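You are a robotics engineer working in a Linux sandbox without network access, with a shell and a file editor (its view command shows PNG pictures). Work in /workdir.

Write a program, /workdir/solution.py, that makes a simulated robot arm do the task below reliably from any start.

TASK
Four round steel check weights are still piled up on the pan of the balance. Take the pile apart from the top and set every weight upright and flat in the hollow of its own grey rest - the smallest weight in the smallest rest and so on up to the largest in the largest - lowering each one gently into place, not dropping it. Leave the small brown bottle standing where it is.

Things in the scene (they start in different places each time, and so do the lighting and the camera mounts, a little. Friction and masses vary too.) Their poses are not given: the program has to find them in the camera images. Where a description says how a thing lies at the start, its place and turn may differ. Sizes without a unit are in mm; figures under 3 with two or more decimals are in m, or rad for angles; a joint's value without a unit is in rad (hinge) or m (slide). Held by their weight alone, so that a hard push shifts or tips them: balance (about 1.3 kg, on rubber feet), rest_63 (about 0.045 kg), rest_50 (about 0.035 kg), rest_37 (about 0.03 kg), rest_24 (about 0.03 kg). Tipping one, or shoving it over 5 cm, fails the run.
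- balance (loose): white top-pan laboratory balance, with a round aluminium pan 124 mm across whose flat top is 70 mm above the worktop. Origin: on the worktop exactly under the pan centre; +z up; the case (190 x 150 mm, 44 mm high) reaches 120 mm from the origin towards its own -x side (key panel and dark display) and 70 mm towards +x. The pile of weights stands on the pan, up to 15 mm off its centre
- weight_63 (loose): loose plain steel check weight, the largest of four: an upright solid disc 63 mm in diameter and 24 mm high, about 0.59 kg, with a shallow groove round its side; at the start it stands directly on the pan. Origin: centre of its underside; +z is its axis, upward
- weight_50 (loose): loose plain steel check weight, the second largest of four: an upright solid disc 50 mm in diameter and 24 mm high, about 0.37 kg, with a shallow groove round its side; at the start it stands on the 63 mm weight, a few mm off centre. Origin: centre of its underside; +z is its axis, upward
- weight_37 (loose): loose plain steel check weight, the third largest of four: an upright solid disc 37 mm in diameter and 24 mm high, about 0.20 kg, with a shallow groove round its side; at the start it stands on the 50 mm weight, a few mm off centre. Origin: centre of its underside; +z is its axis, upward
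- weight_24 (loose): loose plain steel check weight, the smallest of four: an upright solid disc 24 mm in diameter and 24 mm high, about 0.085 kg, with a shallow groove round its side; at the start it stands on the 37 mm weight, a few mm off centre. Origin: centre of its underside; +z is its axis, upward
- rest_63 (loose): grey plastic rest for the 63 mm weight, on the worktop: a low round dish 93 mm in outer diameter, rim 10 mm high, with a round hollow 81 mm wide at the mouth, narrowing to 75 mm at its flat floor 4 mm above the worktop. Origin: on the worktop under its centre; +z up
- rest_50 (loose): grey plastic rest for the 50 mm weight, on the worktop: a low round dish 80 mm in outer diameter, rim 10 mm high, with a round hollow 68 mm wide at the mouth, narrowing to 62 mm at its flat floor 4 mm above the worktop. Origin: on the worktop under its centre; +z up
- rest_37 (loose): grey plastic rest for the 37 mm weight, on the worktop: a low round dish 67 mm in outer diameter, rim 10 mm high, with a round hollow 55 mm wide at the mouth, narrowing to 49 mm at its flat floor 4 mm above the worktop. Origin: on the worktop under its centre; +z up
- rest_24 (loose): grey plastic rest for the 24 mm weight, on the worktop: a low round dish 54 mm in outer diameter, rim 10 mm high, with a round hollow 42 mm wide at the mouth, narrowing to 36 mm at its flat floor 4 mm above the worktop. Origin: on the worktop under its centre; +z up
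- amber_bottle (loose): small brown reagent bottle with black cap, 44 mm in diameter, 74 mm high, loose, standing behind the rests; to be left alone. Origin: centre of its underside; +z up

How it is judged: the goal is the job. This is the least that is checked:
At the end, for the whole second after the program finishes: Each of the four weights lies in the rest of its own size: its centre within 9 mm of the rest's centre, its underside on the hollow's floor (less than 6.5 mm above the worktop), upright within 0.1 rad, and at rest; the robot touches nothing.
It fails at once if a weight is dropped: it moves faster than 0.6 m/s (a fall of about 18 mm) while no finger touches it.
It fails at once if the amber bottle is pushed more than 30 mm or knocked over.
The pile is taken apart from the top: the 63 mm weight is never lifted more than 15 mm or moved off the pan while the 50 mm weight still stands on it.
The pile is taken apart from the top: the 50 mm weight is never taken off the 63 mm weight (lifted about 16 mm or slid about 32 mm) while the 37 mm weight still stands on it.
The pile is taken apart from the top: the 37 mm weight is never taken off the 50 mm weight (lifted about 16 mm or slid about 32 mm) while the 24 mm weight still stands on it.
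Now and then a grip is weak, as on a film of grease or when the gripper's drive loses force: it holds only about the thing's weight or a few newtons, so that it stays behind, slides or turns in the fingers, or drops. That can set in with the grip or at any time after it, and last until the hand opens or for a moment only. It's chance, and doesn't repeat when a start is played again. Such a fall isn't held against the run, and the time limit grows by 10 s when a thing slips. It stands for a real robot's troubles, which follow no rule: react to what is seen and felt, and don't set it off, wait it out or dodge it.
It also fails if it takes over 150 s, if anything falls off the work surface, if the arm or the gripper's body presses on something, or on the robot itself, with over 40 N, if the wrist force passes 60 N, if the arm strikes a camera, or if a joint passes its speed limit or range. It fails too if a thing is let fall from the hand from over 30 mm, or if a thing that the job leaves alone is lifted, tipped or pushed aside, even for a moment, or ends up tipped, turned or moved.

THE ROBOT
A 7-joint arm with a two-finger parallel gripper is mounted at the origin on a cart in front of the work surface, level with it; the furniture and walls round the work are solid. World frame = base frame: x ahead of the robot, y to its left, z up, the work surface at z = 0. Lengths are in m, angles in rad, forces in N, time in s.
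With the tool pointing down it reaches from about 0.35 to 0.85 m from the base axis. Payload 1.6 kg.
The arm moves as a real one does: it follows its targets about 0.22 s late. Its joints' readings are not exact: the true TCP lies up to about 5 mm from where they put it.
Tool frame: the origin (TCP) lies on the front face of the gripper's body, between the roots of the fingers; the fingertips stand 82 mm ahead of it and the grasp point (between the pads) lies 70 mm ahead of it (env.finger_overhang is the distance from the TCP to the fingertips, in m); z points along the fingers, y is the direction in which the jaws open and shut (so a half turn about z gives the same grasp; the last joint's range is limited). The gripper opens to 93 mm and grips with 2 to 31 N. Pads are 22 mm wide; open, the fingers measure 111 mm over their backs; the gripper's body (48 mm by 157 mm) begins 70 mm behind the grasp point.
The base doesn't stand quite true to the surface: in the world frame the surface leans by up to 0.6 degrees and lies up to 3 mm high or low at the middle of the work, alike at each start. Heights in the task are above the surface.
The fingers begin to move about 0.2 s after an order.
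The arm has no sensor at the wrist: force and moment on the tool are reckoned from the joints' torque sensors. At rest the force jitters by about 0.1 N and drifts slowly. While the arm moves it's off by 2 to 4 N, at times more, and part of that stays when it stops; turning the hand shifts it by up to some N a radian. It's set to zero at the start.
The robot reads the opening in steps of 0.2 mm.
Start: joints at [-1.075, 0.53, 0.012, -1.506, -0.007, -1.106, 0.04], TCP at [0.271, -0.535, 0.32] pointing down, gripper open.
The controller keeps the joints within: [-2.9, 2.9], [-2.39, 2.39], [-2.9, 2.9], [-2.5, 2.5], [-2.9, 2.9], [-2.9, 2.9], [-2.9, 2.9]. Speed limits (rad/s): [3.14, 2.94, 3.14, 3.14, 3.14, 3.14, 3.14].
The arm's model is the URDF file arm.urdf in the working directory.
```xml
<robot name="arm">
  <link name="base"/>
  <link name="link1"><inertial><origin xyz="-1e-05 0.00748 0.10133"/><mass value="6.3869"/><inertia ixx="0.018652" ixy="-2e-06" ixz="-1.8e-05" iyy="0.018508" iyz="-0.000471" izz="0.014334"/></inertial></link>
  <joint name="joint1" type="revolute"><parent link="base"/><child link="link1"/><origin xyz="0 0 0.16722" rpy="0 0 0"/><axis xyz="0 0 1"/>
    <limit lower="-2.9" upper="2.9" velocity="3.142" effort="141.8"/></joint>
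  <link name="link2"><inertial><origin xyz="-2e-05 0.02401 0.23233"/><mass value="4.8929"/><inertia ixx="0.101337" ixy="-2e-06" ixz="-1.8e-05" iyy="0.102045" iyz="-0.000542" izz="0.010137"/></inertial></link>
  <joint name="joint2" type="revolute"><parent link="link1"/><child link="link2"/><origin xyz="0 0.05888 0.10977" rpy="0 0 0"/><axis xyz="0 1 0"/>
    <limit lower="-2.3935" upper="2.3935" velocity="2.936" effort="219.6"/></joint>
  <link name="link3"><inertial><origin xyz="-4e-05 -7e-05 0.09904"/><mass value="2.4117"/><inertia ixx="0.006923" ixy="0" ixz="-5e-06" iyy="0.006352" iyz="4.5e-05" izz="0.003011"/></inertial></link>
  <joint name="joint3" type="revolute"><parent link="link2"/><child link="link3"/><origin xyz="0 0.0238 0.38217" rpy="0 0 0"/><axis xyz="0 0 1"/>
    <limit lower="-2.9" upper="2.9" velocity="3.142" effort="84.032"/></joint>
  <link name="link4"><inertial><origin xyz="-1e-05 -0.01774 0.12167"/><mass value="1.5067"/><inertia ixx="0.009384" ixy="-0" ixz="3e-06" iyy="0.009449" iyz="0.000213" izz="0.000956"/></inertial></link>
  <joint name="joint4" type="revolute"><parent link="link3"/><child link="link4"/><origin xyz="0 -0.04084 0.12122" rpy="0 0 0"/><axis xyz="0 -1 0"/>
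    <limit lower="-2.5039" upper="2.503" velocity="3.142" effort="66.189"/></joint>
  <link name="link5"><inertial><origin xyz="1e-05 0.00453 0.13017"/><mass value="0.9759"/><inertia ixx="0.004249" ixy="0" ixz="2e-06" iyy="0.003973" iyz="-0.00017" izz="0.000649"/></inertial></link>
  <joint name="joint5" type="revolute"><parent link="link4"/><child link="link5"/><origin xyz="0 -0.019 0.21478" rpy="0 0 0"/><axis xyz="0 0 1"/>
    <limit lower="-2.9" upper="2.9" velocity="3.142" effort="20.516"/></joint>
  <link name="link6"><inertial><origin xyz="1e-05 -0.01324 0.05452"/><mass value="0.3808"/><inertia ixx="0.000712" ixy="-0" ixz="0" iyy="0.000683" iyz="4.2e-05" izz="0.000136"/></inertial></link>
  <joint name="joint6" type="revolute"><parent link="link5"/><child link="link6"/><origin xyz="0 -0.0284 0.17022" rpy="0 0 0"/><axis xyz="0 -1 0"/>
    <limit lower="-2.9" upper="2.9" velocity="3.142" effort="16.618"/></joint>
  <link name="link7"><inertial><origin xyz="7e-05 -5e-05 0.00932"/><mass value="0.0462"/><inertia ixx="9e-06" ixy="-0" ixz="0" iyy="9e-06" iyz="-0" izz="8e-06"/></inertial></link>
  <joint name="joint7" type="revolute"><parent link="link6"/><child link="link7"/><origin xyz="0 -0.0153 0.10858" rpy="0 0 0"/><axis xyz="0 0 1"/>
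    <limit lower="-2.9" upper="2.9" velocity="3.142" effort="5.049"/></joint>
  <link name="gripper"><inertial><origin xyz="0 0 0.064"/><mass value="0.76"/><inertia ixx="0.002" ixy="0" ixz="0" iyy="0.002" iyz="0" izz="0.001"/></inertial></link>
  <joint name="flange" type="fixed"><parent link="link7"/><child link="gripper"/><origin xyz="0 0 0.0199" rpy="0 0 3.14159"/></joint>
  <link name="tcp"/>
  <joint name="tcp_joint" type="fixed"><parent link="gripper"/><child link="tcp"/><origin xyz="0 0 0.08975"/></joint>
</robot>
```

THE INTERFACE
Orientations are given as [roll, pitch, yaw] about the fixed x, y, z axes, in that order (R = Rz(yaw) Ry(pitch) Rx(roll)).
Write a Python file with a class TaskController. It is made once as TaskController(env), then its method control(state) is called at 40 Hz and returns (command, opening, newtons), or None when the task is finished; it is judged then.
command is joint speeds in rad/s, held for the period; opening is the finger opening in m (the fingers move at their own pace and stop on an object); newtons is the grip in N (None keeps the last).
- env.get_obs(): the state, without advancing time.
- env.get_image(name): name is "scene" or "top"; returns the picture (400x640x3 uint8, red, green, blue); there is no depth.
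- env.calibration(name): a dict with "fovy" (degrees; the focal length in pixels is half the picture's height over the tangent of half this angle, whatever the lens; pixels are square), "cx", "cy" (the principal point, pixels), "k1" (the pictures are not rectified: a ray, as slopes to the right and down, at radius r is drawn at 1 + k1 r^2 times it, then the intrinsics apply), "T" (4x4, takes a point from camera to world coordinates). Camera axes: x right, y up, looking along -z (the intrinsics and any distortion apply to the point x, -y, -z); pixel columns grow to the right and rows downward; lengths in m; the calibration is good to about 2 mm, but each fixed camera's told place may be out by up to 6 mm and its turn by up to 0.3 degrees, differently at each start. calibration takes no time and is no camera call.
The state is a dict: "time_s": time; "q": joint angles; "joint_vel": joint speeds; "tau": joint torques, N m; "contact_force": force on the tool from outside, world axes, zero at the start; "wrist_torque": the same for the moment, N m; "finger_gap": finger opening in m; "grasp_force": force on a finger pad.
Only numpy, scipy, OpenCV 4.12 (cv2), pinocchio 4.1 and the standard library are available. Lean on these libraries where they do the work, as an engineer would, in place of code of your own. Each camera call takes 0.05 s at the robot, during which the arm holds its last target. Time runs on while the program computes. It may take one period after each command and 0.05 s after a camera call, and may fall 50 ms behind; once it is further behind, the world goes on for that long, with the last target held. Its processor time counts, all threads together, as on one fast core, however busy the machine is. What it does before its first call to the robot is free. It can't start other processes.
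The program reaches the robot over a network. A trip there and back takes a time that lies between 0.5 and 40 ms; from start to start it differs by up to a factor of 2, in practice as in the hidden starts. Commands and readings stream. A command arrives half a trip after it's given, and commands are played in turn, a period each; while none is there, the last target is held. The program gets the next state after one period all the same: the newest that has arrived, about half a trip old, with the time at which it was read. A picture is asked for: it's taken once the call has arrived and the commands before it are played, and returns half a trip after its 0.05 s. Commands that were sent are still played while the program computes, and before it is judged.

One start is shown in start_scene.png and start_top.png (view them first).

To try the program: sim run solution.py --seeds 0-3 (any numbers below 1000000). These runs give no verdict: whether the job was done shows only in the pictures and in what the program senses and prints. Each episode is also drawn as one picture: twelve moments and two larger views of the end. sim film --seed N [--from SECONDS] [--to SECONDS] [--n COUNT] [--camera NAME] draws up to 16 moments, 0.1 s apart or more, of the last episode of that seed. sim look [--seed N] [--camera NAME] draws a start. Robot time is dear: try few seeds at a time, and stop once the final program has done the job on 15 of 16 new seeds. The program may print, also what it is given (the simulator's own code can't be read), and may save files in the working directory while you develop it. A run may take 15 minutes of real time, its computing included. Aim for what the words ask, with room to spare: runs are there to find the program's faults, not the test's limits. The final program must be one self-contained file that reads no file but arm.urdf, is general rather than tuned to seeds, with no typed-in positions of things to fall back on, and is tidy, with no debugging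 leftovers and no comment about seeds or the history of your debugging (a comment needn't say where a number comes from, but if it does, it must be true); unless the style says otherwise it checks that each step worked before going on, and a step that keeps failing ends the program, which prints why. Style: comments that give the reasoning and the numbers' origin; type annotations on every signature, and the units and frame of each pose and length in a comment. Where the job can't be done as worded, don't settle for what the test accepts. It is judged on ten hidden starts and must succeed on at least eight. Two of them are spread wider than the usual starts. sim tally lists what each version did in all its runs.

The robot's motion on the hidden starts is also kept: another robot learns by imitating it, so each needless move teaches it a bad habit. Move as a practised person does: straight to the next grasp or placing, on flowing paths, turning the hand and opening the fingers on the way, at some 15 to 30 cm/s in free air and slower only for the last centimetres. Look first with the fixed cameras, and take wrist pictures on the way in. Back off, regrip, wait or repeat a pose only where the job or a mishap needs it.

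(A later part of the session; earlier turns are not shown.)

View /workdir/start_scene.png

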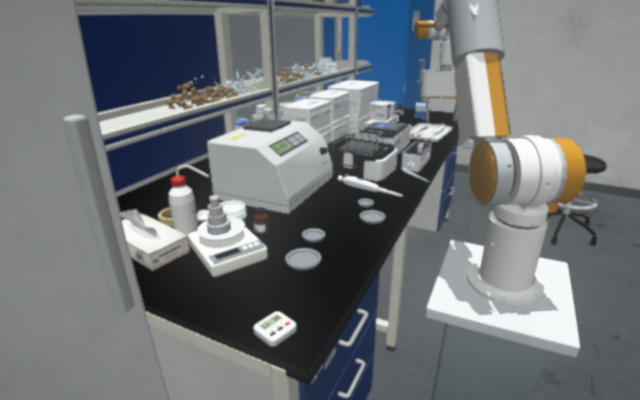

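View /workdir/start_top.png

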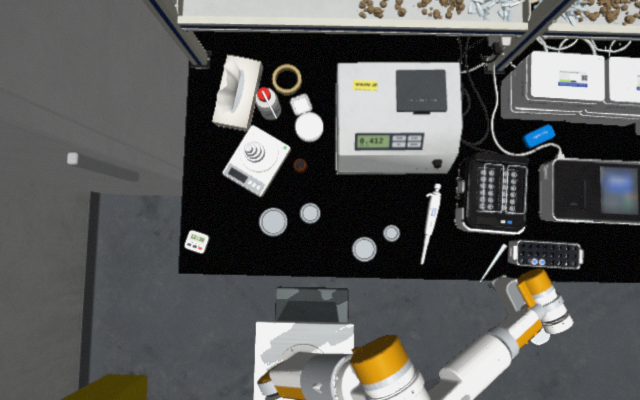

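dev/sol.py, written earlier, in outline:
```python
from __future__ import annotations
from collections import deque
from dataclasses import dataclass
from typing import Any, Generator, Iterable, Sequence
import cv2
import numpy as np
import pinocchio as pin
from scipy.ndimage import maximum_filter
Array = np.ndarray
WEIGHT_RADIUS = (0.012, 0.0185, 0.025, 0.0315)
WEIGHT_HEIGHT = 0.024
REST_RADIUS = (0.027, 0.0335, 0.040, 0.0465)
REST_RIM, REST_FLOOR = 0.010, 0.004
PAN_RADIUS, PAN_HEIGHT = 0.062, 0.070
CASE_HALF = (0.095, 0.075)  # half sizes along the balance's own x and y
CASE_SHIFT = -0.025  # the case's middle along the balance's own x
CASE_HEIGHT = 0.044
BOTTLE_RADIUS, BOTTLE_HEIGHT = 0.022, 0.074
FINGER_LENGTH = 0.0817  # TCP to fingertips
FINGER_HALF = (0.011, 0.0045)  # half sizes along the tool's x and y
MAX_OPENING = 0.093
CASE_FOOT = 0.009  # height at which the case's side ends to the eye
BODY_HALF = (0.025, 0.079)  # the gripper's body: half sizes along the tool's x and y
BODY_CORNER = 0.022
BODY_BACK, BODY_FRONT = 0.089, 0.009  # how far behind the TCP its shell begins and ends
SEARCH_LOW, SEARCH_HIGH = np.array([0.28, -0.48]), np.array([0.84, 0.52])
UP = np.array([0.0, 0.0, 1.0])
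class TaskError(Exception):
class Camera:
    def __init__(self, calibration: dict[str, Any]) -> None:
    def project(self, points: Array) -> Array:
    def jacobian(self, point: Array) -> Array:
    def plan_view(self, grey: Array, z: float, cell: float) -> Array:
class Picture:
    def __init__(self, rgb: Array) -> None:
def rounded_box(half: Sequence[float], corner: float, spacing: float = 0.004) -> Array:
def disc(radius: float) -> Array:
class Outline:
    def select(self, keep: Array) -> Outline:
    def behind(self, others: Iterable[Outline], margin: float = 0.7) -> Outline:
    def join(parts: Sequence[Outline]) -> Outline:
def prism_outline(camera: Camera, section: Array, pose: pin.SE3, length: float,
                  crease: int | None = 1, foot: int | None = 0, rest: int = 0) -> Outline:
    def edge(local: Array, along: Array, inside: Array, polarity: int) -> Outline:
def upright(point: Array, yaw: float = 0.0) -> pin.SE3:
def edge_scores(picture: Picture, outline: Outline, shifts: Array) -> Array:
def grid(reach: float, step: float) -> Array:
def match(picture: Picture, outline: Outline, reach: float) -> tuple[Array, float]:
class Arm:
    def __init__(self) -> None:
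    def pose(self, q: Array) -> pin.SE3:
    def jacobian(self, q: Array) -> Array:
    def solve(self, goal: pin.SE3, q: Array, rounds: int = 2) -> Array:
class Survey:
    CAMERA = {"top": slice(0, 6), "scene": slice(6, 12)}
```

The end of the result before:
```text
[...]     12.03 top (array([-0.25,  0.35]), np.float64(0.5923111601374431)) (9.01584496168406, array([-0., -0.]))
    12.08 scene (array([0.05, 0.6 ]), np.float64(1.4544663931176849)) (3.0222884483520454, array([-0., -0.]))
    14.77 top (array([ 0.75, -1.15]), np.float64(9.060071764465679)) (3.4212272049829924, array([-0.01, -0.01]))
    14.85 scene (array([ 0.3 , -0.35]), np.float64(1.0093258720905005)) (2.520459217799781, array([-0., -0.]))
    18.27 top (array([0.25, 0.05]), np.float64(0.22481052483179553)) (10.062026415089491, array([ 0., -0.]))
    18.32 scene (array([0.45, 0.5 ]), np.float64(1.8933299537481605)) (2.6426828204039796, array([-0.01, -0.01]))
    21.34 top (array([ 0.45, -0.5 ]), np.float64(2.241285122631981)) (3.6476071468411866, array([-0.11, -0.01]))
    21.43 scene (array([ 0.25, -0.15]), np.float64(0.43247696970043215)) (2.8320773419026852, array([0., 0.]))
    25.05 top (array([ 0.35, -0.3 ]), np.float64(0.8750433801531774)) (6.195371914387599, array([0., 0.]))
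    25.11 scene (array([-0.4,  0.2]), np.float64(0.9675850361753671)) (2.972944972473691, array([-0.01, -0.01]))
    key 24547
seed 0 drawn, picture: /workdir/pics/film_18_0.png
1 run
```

```bash
cd /workdir; cat > dev/tr.py <<'E'
import sys,pickle; sys.path.insert(0,'dev')
from sol import *
np.set_printoptions(precision=1,suppress=True,linewidth=200)
R=pickle.load(open(f'data/run_{sys.argv[1]}.pkl','rb')); A=Arm(); a,b,k=float(sys.argv[2]),float(sys.argv[3]),int(sys.argv[4])
for st,p,op in [l for l in R['log'] if a<=l[0]['time_s']<=b][::k]:
    print(f"{st['time_s']:.3f}",p[:3]*1000,np.degrees(p[3:]),A.pose(st['q']).translation*1000,st['contact_force'],f"gap {st['finger_gap']*1000:.1f}/{op*1000:.0f} F {st['grasp_force']:.1f}")
E
python3 dev/tr.py 24547 2.7 7.6 2; python3 dev/tr.py 24547 20.8 26 2
```

View /workdir/pics/film_18_0.png

```text
2.717 [466.2  28.4 237.9] [-15.7   0. ] [444.4 -34.3 239. ] [-5.6 -0.7 -1.4] gap 43.9/44 F 0.0
2.767 [470.6  40.9 237.9] [-14.6   0. ] [448.8 -21.7 239. ] [-5.5 -0.9 -1.1] gap 43.9/44 F 0.0
2.817 [475.   53.5 237.9] [-13.5   0. ] [453.1  -9.2 239. ] [-5.7 -1.4 -0.4] gap 43.9/44 F 0.0
2.867 [479.3  66.1 237.9] [-12.5   0. ] [457.5   3.3 239. ] [-6.3 -1.9 -0.5] gap 43.9/44 F 0.0
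2.983 [483.7  78.8 237.9] [-11.4   0. ] [467.6  32.5 239. ] [-5.5 -0.3 -0.5] gap 43.9/44 F 0.0
3.033 [488.2  91.9 237.9] [-10.3   0. ] [471.5  43.8 238.9] [-4.8 -0.4 -1.2] gap 43.9/44 F 0.0
3.083 [492.8 105.3 238. ] [-9.3  0. ] [474.5  53.1 238.7] [-4.5 -1.  -1.3] gap 43.9/44 F 0.0
3.133 [497.4 118.9 238. ] [-8.2  0. ] [477.2  61.8 238.6] [-5.5 -2.4 -1.5] gap 43.9/44 F 0.0
3.183 [502.  132.4 238. ] [-7.2  0. ] [480.5  71.3 238.9] [-5.9 -2.7 -1. ] gap 43.9/44 F 0.0
3.233 [506.5 145.5 237.3] [-6.1  0. ] [484.4  82.1 239.2] [-6.  -2.5 -0.4] gap 43.9/44 F 0.0
3.283 [510.9 158.1 235.3] [-5.  0.] [488.7  94.  239.5] [-6.7 -1.8  0.2] gap 43.9/44 F 0.0
3.333 [515.3 170.7 231.6] [-4.  0.] [493.2 106.6 239.5] [-6.8 -1.7 -0.3] gap 43.9/44 F 0.0
3.383 [519.5 183.  225.8] [-2.9  0. ] [497.8 119.5 239.3] [-6.7 -2.1 -0.1] gap 43.9/44 F 0.0
3.433 [523.4 194.2 217.9] [-2.  0.] [502.4 132.4 238.6] [-7.7 -2.1 -0.8] gap 43.9/44 F 0.0
3.483 [526.7 203.6 207.7] [-1.2  0. ] [507.  145.3 237. ] [-7.9 -1.3  0.6] gap 43.9/44 F 0.0
3.533 [529.1 210.6 195.8] [-0.6  0. ] [511.4 158.1 234.1] [-7.4 -0.7 -0. ] gap 43.9/44 F 0.0
3.583 [530.6 214.9 183.3] [-0.3  0. ] [515.5 170.6 229.7] [-7.5 -1.5  0.1] gap 43.9/44 F 0.0
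3.633 [531.3 217.1 171.6] [-0.1  0. ] [519.5 182.4 223.3] [-7.  -2.7 -0.8] gap 43.9/44 F 0.0
3.683 [531.6 217.8 162. ] [-0.  0.] [522.9 192.7 215. ] [-7.1 -1.4 -0.2] gap 43.9/44 F 0.0
3.800 [531.6 218.  155.3] [0. 0.] [527.5 208.7 190.8] [-7.3 -2.2 -1. ] gap 43.9/44 F 0.0
3.850 [531.4 218.1 151.6] [0. 0.] [528.4 212.2 181.8] [-7.6 -2.7 -0.4] gap 43.9/44 F 0.0
3.900 [531.1 218.3 150. ] [0. 0.] [529.6 214.5 174.5] [-7.2 -2.5 -0.6] gap 43.9/44 F 0.0
3.950 [530.9 218.5 149.2] [0. 0.] [530.6 215.8 168.5] [-7.8 -2.1 -0.3] gap 43.9/44 F 0.0
4.000 [530.7 218.7 148.6] [0. 0.] [531.  216.4 163.4] [-8.1 -1.6 -0.2] gap 43.9/44 F 0.0
4.050 [530.7 218.7 148.4] [0. 0.] [531.1 216.7 159.2] [-7.8 -1.4 -0.5] gap 43.9/44 F 0.0
4.100 [530.7 218.7 148.4] [0. 0.] [531.2 217.  156.2] [-7.8 -1.6 -0.4] gap 43.9/44 F 0.0
4.150 [530.7 218.7 148.4] [0. 0.] [531.2 217.4 154. ] [-7.6 -1.3 -0.1] gap 43.9/0 F 0.0
4.200 [530.7 218.7 148.4] [0. 0.] [531.3 217.7 152.6] [-7.5 -1.3 -0.1] gap 43.9/0 F 0.0
4.250 [530.7 218.7 148.4] [0. 0.] [531.1 218.  151.6] [-6.9 -1.5  0. ] gap 43.9/0 F 0.0
4.300 [530.7 218.7 148.4] [0. 0.] [530.8 218.1 150.8] [-6.9 -1.6 -0.3] gap 43.9/0 F 0.0
4.350 [530.7 218.7 148.4] [0. 0.] [530.5 218.2 150.3] [-7.2 -1.8 -0.6] gap 43.9/0 F 0.0
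4.400 [530.7 218.7 148.4] [0. 0.] [530.6 218.3 150. ] [-7.4 -1.7 -0.6] gap 39.1/0 F 0.0
4.583 [530.7 218.7 148.7] [0. 0.] [531.2 218.6 149.7] [-7.7 -2.1  2.3] gap 23.4/0 F 14.0
4.633 [530.7 218.7 150. ] [0. 0.] [531.3 218.7 149.7] [-8.  -2.2  3.1] gap 23.4/0 F 14.0
4.683 [530.7 218.7 153.1] [0. 0.] [531.4 218.7 149.7] [-8.1 -2.5  3.5] gap 23.4/0 F 14.0
4.733 [530.7 218.7 157.3] [0. 0.] [531.4 218.8 149.7] [-7.6 -2.5  1.6] gap 23.4/0 F 14.0
4.783 [530.6 218.6 161.8] [0. 0.] [531.2 218.9 149.8] [-7.3 -1.9 -1.8] gap 23.4/0 F 14.0
4.833 [530.6 217.9 166. ] [0. 0.] [530.5 218.8 150.3] [-7.4 -1.9 -2. ] gap 23.4/0 F 14.0
4.883 [530.5 215.7 169.1] [0. 0.] [530.2 218.6 151.8] [-7.5 -1.9 -2.4] gap 23.4/0 F 14.0
4.933 [530.2 211.3 170.5] [0. 0.] [530.2 218.5 154.6] [-7.3 -1.5 -2.8] gap 23.4/0 F 14.0
4.983 [529.7 204.4 170.7] [0. 0.] [530.5 218.4 158.3] [-7.6 -1.9 -2.7] gap 23.4/0 F 14.0
5.033 [529.1 194.9 170.7] [0. 0.] [530.9 217.7 162.3] [-7.4 -1.8 -2. ] gap 23.4/0 F 14.0
5.083 [528.4 183.6 170.7] [0. 0.] [531.1 216.3 165.8] [-7.3 -1.6 -1.7] gap 23.4/0 F 14.0
5.133 [527.6 171.2 170.5] [0. 0.] [531.3 213.4 168.5] [-7.6 -1.4 -1.6] gap 23.4/0 F 14.0
5.183 [526.7 158.6 169.5] [0. 0.] [531.2 208.1 170.2] [-8.1 -1.6 -0.9] gap 23.4/0 F 14.0
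5.233 [525.9 145.9 167.2] [0. 0.] [530.5 200.3 170.9] [-7.5 -1.6 -0.7] gap 23.4/0 F 14.0
5.283 [525.1 133.3 163.1] [0. 0.] [529.7 190.6 171. ] [-7.4 -2.  -1.4] gap 23.4/0 F 14.0
5.333 [524.3 120.6 157.1] [0. 0.] [529.  179.7 170.7] [-7.6 -1.2 -2.2] gap 23.4/0 F 14.0
5.383 [523.4 108.  149.4] [0. 0.] [528.5 168.3 170. ] [-7.2 -1.  -0.7] gap 23.4/0 F 14.0
5.433 [522.6  95.3 140.8] [0. 0.] [528.1 156.4 168.4] [-7.1 -2.7 -1. ] gap 23.4/0 F 14.0
5.483 [521.8  82.7 131.7] [0. 0.] [527.7 144.2 165.6] [-7.  -2.  -1.1] gap 23.4/0 F 14.0
5.533 [521.   70.1 122.5] [0. 0.] [527.1 131.9 161.2] [-6.9 -2.6 -1.5] gap 23.4/0 F 14.0
5.583 [520.2  58.2 113.3] [0. 0.] [526.5 119.4 155.6] [-7.4 -2.1 -1.2] gap 23.4/0 F 14.0
5.633 [519.5  47.7 104.1] [0. 0.] [525.8 106.9 148.7] [-7.7 -1.6 -1.3] gap 23.4/0 F 14.0
5.683 [519.   39.4  94.8] [0. 0.] [525.   94.3 140.8] [-7.3 -2.9 -1.4] gap 23.4/0 F 14.0
5.733 [518.6  33.7  85.1] [0. 0.] [524.1  81.9 132.2] [-6.4 -2.9 -0.4] gap 23.4/0 F 14.0
5.783 [518.4  30.5  74.1] [0. 0.] [523.2  70.1 123.4] [-7.1 -2.1 -1.2] gap 23.4/0 F 14.0
5.833 [518.3  29.2  61.5] [0. 0.] [522.4  59.3 114.3] [-7.2 -1.6 -1.8] gap 23.4/0 F 14.0
5.883 [518.3  28.9  48.4] [0. 0.] [521.7  50.  105. ] [-6.5 -2.6 -1.1] gap 23.4/0 F 14.0
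5.933 [518.3  28.9  36.1] [0. 0.] [521.4  42.7  95.4] [-6.8 -3.  -1.3] gap 23.4/0 F 14.0
5.983 [518.3  28.9  25.7] [0. 0.] [521.2  37.4  84.9] [-7.2 -2.5 -0.5] gap 23.4/0 F 14.0
6.033 [518.3  28.9  18.2] [0. 0.] [521.1  33.8  73.7] [-7.  -1.9 -1.3] gap 23.4/0 F 14.0
6.083 [518.3  28.9  13.9] [0. 0.] [520.8  31.6  61.8] [-7.2 -1.3 -2.3] gap 23.4/0 F 14.0
6.133 [518.3  28.9  12.3] [0. 0.] [520.3  30.1  50.1] [-7.3 -2.3 -2.5] gap 23.4/0 F 14.0
6.183 [518.3  28.9  12. ] [0. 0.] [519.6  29.2  39.3] [-6.6 -1.9 -2.1] gap 23.4/0 F 14.0
6.233 [518.3  28.9  11.6] [0. 0.] [518.8  28.6  30.3] [-6.7 -2.9 -2.5] gap 23.4/0 F 14.0
6.283 [518.3  28.9  11.2] [0. 0.] [518.2  28.3  23.5] [-6.9 -2.2 -2.9] gap 23.4/0 F 14.0
6.333 [518.3  28.9  10.8] [0. 0.] [518.1  28.1  19.1] [-6.7 -1.8 -2.3] gap 23.4/0 F 14.0
6.383 [518.3  28.9  10.4] [0. 0.] [518.4  28.1  16.7] [-6.6 -1.9 -1.7] gap 23.4/0 F 14.0
6.433 [518.3  28.9  10. ] [0. 0.] [518.9  28.2  15.5] [-6.7 -2.1 -1.4] gap 23.4/0 F 14.0
6.483 [518.3  28.9   9.6] [0. 0.] [519.4  28.4  14.8] [-6.8 -1.9 -1.2] gap 23.4/0 F 14.0
6.533 [518.3  28.9   9.2] [0. 0.] [519.8  28.6  14.3] [-6.8 -2.2 -1.1] gap 23.4/0 F 14.0
6.583 [518.3  28.9   8.8] [0. 0.] [519.9  28.7  13.7] [-6.8 -1.9 -1. ] gap 23.4/0 F 14.0
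6.633 [518.3  28.9   8.4] [0. 0.] [519.9  28.8  13. ] [-7.  -1.8 -1. ] gap 23.4/0 F 14.0
6.683 [518.3  28.9  12.2] [0. 0.] [519.7  28.9  12.2] [-7.4 -1.4  7.7] gap 23.4/40 F 14.0
6.733 [518.3  28.9  12.2] [0. 0.] [519.8  28.8  12. ] [-9.8 -0.7 23.6] gap 23.4/40 F 14.0
6.783 [518.3  28.9  12.2] [0. 0.] [519.8  28.8  12. ] [-10.3  -0.8  20.7] gap 23.4/40 F 14.0
6.950 [518.3  28.9  12.2] [0. 0.] [519.6  28.9  12.3] [-7.1 -1.5 -0.3] gap 31.6/40 F 0.0
7.000 [518.3  28.9  13. ] [0. 0.] [519.3  28.9  12.3] [-7.1 -1.3 -0.5] gap 37.0/40 F 0.0
7.050 [518.3  28.9  15.8] [0. 0.] [519.1  28.9  12.4] [-7.  -1.7 -0.5] gap 39.0/40 F 0.0
7.100 [518.3  28.9  21.8] [0. 0.] [519.   28.9  12.5] [-7.1 -1.4 -0.6] gap 39.7/40 F 0.0
7.150 [518.3  28.9  31. ] [0. 0.] [518.8  28.9  12.8] [-7.2 -1.6 -0.7] gap 39.9/40 F 0.0
7.200 [518.3  29.2  42.6] [0. 0.] [518.3  28.8  13.7] [-6.7 -1.1 -1.2] gap 40.0/40 F 0.0
7.250 [518.4  30.5  55.7] [0. 0.] [517.5  28.7  15.9] [-6.5 -1.6 -2.3] gap 40.0/57 F 0.0
7.300 [518.6  33.7  69. ] [0. 0.] [516.6  28.7  20.2] [-6.7 -2.3 -2.3] gap 40.0/57 F 0.0
7.350 [518.9  39.4  81.1] [0. 0.] [516.3  28.7  27.1] [-7.  -2.3 -2. ] gap 40.0/57 F 0.0
7.400 [519.4  47.6  91.7] [0. 0.] [516.7  28.9  36.4] [-6.8 -2.9 -1.6] gap 40.0/57 F 0.0
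7.450 [520.1  58.1 101.3] [0. 0.] [517.5  30.1  47.3] [-6.4 -3.9 -2.2] gap 40.0/57 F 0.0
7.500 [520.8  70.  110.8] [0. 0.] [518.4  32.7  59.1] [-6.1 -2.8 -0.8] gap 44.8/57 F 0.0
7.550 [521.6  82.5 120.1] [0. 0.] [519.4  37.3  71. ] [-6.4 -2.1 -0.7] gap 52.7/57 F 0.0
7.600 [522.4  95.2 129.1] [0. 0.] [520.3  43.7  82.3] [-5.9 -2.5 -1.1] gap 55.4/57 F 0.0
20.800 [535.1 220.   78.3] [0. 0.] [534.2 213.7  99.6] [-7.1 -1.8  0.4] gap 83.1/83 F 0.0
20.850 [535.1 220.   75.7] [0. 0.] [534.5 216.   95.9] [-7.1 -2.3  0.7] gap 83.1/83 F 0.0
20.900 [535.1 220.   74.7] [0. 0.] [534.7 217.4  91.6] [-7.8 -2.2 -0.3] gap 83.1/83 F 0.0
20.950 [535.1 220.   74.5] [0. 0.] [535.  218.2  87.3] [-7.4 -1.8 -0.6] gap 83.1/83 F 0.0
21.000 [535.1 220.   74.5] [0. 0.] [535.4 218.6  83.4] [-7.5 -1.9 -0. ] gap 83.1/83 F 0.0
21.050 [535.1 220.   74.5] [0. 0.] [535.6 218.7  80.2] [-7.5 -2.2 -0.4] gap 83.1/0 F 0.0
21.100 [535.1 220.   74.5] [0. 0.] [535.6 218.9  78. ] [-7.5 -2.1 -0.2] gap 83.1/0 F 0.0
21.150 [535.1 220.   74.5] [0. 0.] [535.5 219.1  76.8] [-7.3 -2.1 -0.2] gap 83.1/0 F 0.0
21.200 [535.1 220.   74.5] [0. 0.] [535.6 219.3  76.2] [-7.6 -2.   0.2] gap 83.1/0 F 0.0
21.250 [535.1 220.   74.5] [0. 0.] [535.8 219.6  76.1] [-7.5 -2.2  0.3] gap 81.8/0 F 0.0
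21.367 [535.1 220.   74.5] [0. 0.] [535.9 219.8  76.1] [-7.7 -2.2  1.9] gap 62.4/0 F 28.0
21.483 [535.1 220.   75.1] [0. 0.] [535.9 219.8  76. ] [-7.9 -2.4  5.7] gap 62.4/0 F 28.0
21.533 [535.1 220.   77.1] [0. 0.] [535.9 219.8  76. ] [-8.  -2.2  7. ] gap 62.4/0 F 28.0
21.583 [535.1 220.   80.8] [0. 0.] [535.9 219.8  76. ] [-7.7 -2.3  6.6] gap 62.4/0 F 28.0
21.633 [535.1 220.   85.5] [0. 0.] [535.9 219.8  76. ] [-7.8 -2.6  5.3] gap 62.4/0 F 28.0
21.683 [535.1 219.9  90.3] [0. 0.] [535.8 219.8  76.1] [-6.  -1.9 -3.4] gap 62.4/0 F 28.0
21.733 [535.1 219.6  94.6] [0. 0.] [534.5 219.6  76.6] [-7.2 -1.5 -6.3] gap 62.4/0 F 28.0
21.783 [535.  218.2  97.5] [0. 0.] [533.2 219.2  78.1] [-7.2 -1.5 -6.7] gap 62.4/0 F 28.0
21.833 [534.8 214.9  98.7] [0. 0.] [532.9 219.2  81.1] [-7.4 -1.5 -6.5] gap 62.4/0 F 28.0
21.883 [534.4 208.9  98.9] [0. 0.] [533.5 219.4  85.4] [-7.3 -2.  -5.7] gap 62.4/0 F 28.0
21.933 [533.9 200.2  98.9] [0. 0.] [534.5 219.7  90. ] [-7.2 -1.5 -5.2] gap 62.4/0 F 28.0
21.983 [533.2 189.2  98.9] [0. 0.] [535.2 219.1  94. ] [-7.7 -0.8 -5.6] gap 62.4/0 F 28.0
22.033 [532.4 176.7  98.9] [0. 0.] [535.9 216.9  96.9] [-7.5 -0.1 -5.2] gap 62.4/0 F 28.0
22.083 [531.6 163.6  98.9] [0. 0.] [536.  212.4  98.6] [-7.1 -0.  -5.3] gap 62.4/0 F 28.0
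22.133 [530.8 150.3  98.9] [0. 0.] [535.4 205.1  99.1] [-7.2 -0.4 -6.4] gap 62.4/0 F 28.0
22.183 [529.9 137.1  98.9] [0. 0.] [534.4 195.6  99.1] [-6.9 -1.1 -6.7] gap 62.4/0 F 28.0
22.233 [529.1 123.8  98.9] [0. 0.] [533.4 184.5  98.9] [-7.9 -0.7 -6.6] gap 62.4/0 F 28.0
22.283 [528.3 110.5  98.9] [0. 0.] [532.6 172.5  98.9] [-7.8 -0.9 -6.7] gap 62.4/0 F 28.0
22.333 [527.4  97.3  98.9] [0. 0.] [532.  160.1  99.1] [-6.7 -1.4 -6.6] gap 62.4/0 F 28.0
22.383 [526.6  84.   98.9] [0. 0.] [531.4 147.4  99.3] [-6.7 -0.7 -6.3] gap 62.4/0 F 28.0
22.433 [525.8  70.7  98.9] [0. 0.] [530.7 134.5  99.5] [-6.6 -0.9 -6.3] gap 62.4/0 F 28.0
22.483 [525.   57.5  98.9] [0. 0.] [529.9 121.5  99.6] [-7.4 -1.7 -6.4] gap 62.4/0 F 28.0
22.533 [524.1  44.2  98.9] [0. 0.] [529.1 108.3  99.7] [-6.8 -1.7 -6.4] gap 62.4/0 F 28.0
22.583 [523.3  30.9  98.9] [0. 0.] [528.3  95.1  99.7] [-7.2 -2.3 -6.5] gap 62.4/0 F 28.0
22.633 [522.5  17.7  98.9] [0. 0.] [527.5  81.9  99.7] [-7.1 -2.1 -7.1] gap 62.4/0 F 28.0
22.683 [521.6   4.4  98.9] [0. 0.] [526.6  68.7  99.7] [-7.1 -2.3 -7.3] gap 62.4/0 F 28.0
22.733 [520.8  -8.9  98.9] [0. 0.] [525.8  55.5  99.7] [-6.6 -2.  -7.5] gap 62.4/0 F 28.0
22.783 [520.  -22.1  98.9] [0. 0.] [524.9  42.2  99.7] [-6.4 -1.7 -6.8] gap 62.4/0 F 28.0
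22.833 [519.1 -35.4  98.9] [0. 0.] [524.   28.8  99.7] [-7.1 -0.6 -6.2] gap 62.4/0 F 28.0
22.883 [518.3 -48.6  98.9] [0. 0.] [523.2  15.4  99.8] [-6.9 -0.5 -6.2] gap 62.4/0 F 28.0
22.933 [517.5 -61.9  98.9] [0. 0.] [522.3   2.   99.8] [-7.3 -1.4 -6.8] gap 62.4/0 F 28.0
22.983 [516.6 -75.2  98.9] [0. 0.] [521.3 -11.4  99.8] [-7.3 -2.6 -5.9] gap 62.4/0 F 28.0
23.033 [515.8 -88.4  98.9] [0. 0.] [520.5 -24.7  99.8] [-7.4 -3.2 -6.1] gap 62.4/0 F 28.0
23.083 [ 515.  -101.7   98.9] [0. 0.] [519.6 -37.9  99.8] [-6.7 -3.2 -6. ] gap 62.4/0 F 28.0
23.133 [ 514.1 -115.    98.9] [0. 0.] [518.6 -51.1  99.8] [-6.6 -2.2 -6.7] gap 62.4/0 F 28.0
23.183 [ 513.3 -128.2   98.9] [0. 0.] [517.4 -64.2  99.8] [-8.  -1.4 -7.5] gap 62.4/0 F 28.0
23.233 [ 512.5 -141.5   98.9] [0. 0.] [516.2 -77.4  99.9] [-7.9 -1.  -6. ] gap 62.4/0 F 28.0
23.283 [ 511.6 -154.8   98.9] [0. 0.] [515.3 -90.7 100. ] [-7.9 -1.6 -6.9] gap 62.4/0 F 28.0
23.333 [ 510.8 -168.    98.9] [0. 0.] [ 514.6 -103.9  100.1] [-6.8 -1.6 -6.6] gap 62.4/0 F 28.0
23.383 [ 510.  -181.3   98.9] [0. 0.] [ 513.7 -117.1  100.1] [-7.5 -1.8 -6.7] gap 62.4/0 F 28.0
23.433 [ 509.1 -194.6   98.9] [0. 0.] [ 512.9 -130.3  100.1] [-7.4 -1.5 -6.1] gap 62.4/0 F 28.0
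23.483 [ 508.3 -207.8   98.9] [0. 0.] [ 512.  -143.5  100. ] [-7. -1. -6.] gap 62.4/0 F 28.0
23.533 [ 507.5 -221.1   98.5] [0. 0.] [ 511.1 -156.8  100. ] [-7.  -1.6 -6.3] gap 62.4/0 F 28.0
23.583 [ 506.6 -234.4   97.1] [0. 0.] [ 510.2 -170.   100. ] [-6.5 -3.  -6.7] gap 62.4/0 F 28.0
23.633 [ 505.8 -247.6   94. ] [0. 0.] [ 509.4 -183.2  100. ] [-7.5 -3.  -6.7] gap 62.4/0 F 28.0
23.683 [ 505.  -260.9   88.8] [0. 0.] [ 508.6 -196.4   99.9] [-8.4 -2.2 -5.5] gap 62.4/0 F 28.0
23.733 [ 504.2 -273.8   81.3] [0. 0.] [ 507.9 -209.7   99.4] [-7.4 -3.  -6.3] gap 62.4/0 F 28.0
23.783 [ 503.4 -285.6   71.4] [0. 0.] [ 507.2 -223.1   98.3] [-7.  -2.1 -6.1] gap 62.4/0 F 28.0
23.833 [ 502.8 -295.6   59.8] [0. 0.] [ 506.7 -236.4   96. ] [-6.6 -1.9 -6.3] gap 62.4/0 F 28.0
23.883 [ 502.3 -302.9   47.4] [0. 0.] [ 505.9 -249.6   92.2] [-7.3 -2.1 -5.9] gap 62.4/0 F 28.0
23.933 [ 502.1 -307.5   35.6] [0. 0.] [ 505.2 -262.5   86.5] [-6.8 -1.4 -5.9] gap 62.4/0 F 28.0
23.983 [ 501.9 -309.8   25.6] [0. 0.] [ 504.6 -274.7   78.8] [-7.1 -2.4 -6.3] gap 62.4/0 F 28.0
24.033 [ 501.9 -310.5   18.9] [0. 0.] [ 503.7 -285.3   69.3] [-6.1 -3.1 -6.3] gap 62.4/0 F 28.0
24.083 [ 501.9 -310.6   15.6] [0. 0.] [ 502.7 -294.    58.6] [-6.4 -4.  -7.4] gap 62.4/0 F 28.0
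24.133 [ 501.9 -310.6   14.7] [0. 0.] [ 501.6 -300.4   47.6] [-6.4 -3.4 -7.2] gap 62.4/0 F 28.0
24.183 [ 501.9 -310.6   14.4] [0. 0.] [ 500.4 -304.6   37.4] [-6.5 -3.6 -6.7] gap 62.4/0 F 28.0
24.233 [ 501.9 -310.6   14. ] [0. 0.] [ 499.5 -306.9   29. ] [-6.3 -3.3 -7.4] gap 62.4/0 F 28.0
24.283 [ 501.9 -310.6   13.6] [0. 0.] [ 499.2 -308.1   23.1] [-6.5 -2.9 -7.4] gap 62.4/0 F 28.0
24.333 [ 501.9 -310.6   13.2] [0. 0.] [ 499.7 -308.7   19.7] [-6.6 -3.4 -6.7] gap 62.4/0 F 28.0
24.383 [ 501.9 -310.6   12.8] [0. 0.] [ 500.8 -309.2   18. ] [-6.4 -3.1 -6. ] gap 62.4/0 F 28.0
24.433 [ 501.9 -310.6   12.4] [0. 0.] [ 501.8 -309.8   17.4] [-6.5 -3.4 -5.6] gap 62.4/0 F 28.0
24.483 [ 501.9 -310.6   12. ] [0. 0.] [ 502.7 -310.3   17.2] [-6.9 -2.9 -5.9] gap 62.4/0 F 28.0
24.533 [ 501.9 -310.6   11.6] [0. 0.] [ 503.1 -310.8   16.8] [-7.1 -2.9 -5.6] gap 62.4/0 F 28.0
24.583 [ 501.9 -310.6   11.2] [0. 0.] [ 503.1 -311.1   16.3] [-6.9 -2.7 -5.5] gap 62.4/0 F 28.0
24.633 [ 501.9 -310.6   10.8] [0. 0.] [ 502.9 -311.3   15.5] [-7.2 -2.5 -5.6] gap 62.4/0 F 28.0
24.683 [ 501.9 -310.6   10.4] [0. 0.] [ 502.6 -311.3   14.6] [-7.5 -2.3 -5.4] gap 62.4/0 F 28.0
24.733 [ 501.9 -310.6   10. ] [0. 0.] [ 502.5 -311.2   13.8] [-7.9 -2.5 -5.4] gap 62.4/0 F 28.0
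24.783 [ 501.9 -310.6    9.6] [0. 0.] [ 502.4 -311.1   13. ] [-7.9 -2.1 -5.6] gap 62.4/0 F 28.0
24.833 [ 501.9 -310.6    9.2] [0. 0.] [ 502.4 -311.    12.3] [-7.7 -2.2 -5.5] gap 62.4/0 F 28.0
24.883 [ 501.9 -310.6   11.8] [0. 0.] [ 502.4 -310.9   11.8] [-8.5 -2.  -0.1] gap 62.4/79 F 28.0
24.933 [ 501.9 -310.6   11.8] [0. 0.] [ 502.5 -311.1   11.7] [-9.3 -0.7  4.5] gap 62.4/79 F 28.0
24.983 [ 501.9 -310.6   11.8] [0. 0.] [ 502.7 -311.3   11.7] [-8.6 -1.5  1.4] gap 62.4/79 F 28.0
25.158 [ 501.9 -310.6   11.9] [0. 0.] [ 502.9 -311.4   11.9] [-7.7 -2.4  0.2] gap 71.9/79 F 0.0
25.208 [ 501.9 -310.6   12.6] [0. 0.] [ 502.9 -311.5   12. ] [-7.7 -2.2  0.2] gap 76.6/79 F 0.0
25.258 [ 501.9 -310.6   14.5] [0. 0.] [ 502.8 -311.4   12.1] [-7.8 -2.3 -0.1] gap 78.1/79 F 0.0
25.308 [ 501.9 -310.6   18.3] [0. 0.] [ 502.7 -311.3   12.2] [-7.7 -2.3  0.2] gap 78.7/79 F 0.0
25.358 [ 501.9 -310.6   23.8] [0. 0.] [ 502.5 -311.2   12.5] [-7.5 -2.3 -0.4] gap 78.8/79 F 0.0
25.408 [ 501.9 -310.6   30.6] [0. 0.] [ 502.3 -311.    13.2] [-7.2 -2.3 -0.4] gap 79.0/79 F 0.0
25.458 [ 501.9 -310.6   38. ] [0. 0.] [ 501.9 -310.8   14.7] [-7.6 -2.4 -0.9] gap 79.0/79 F 0.0
25.508 [ 501.9 -310.6   45.5] [0. 0.] [ 501.7 -310.7   17.5] [-7.7 -2.5 -0.3] gap 79.0/79 F 0.0
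25.558 [ 501.9 -310.6   52.9] [0. 0.] [ 501.7 -310.6   21.7] [-8.  -2.6 -0.6] gap 79.0/79 F 0.0
25.608 [ 501.9 -310.6   59.7] [0. 0.] [ 501.8 -310.7   27.3] [-7.  -2.5 -0.8] gap 79.0/79 F 0.0
25.658 [ 501.9 -310.6   65.2] [0. 0.] [ 502.1 -310.9   33.9] [-7.1 -2.3 -0.4] gap 79.0/79 F 0.0
25.708 [ 501.9 -310.6   69. ] [0. 0.] [ 502.5 -311.1   41.1] [-7.6 -2.4  0.3] gap 79.0/79 F 0.0
25.758 [ 501.9 -310.6   71. ] [0. 0.] [ 502.8 -311.3   48.3] [-7.3 -2.2  0.8] gap 79.0/79 F 0.0
25.808 [ 501.9 -310.6   71.7] [0. 0.] [ 503.1 -311.5   55.1] [-7.7 -2.3  0.6] gap 79.0/79 F 0.0
25.858 [ 501.9 -310.6   71.8] [0. 0.] [ 503.3 -311.6   60.9] [-8.  -1.8  0.3] gap 79.0/79 F 0.0
25.908 [ 501.9 -310.6   71.8] [0. 0.] [ 503.4 -311.6   65.4] [-7.5 -2.2  0.2] gap 79.0/79 F 0.0
25.958 [ 501.9 -310.6   71.8] [0. 0.] [ 503.3 -311.6   68.4] [-7.2 -2.8  0.5] gap 79.0/79 F 0.0
```

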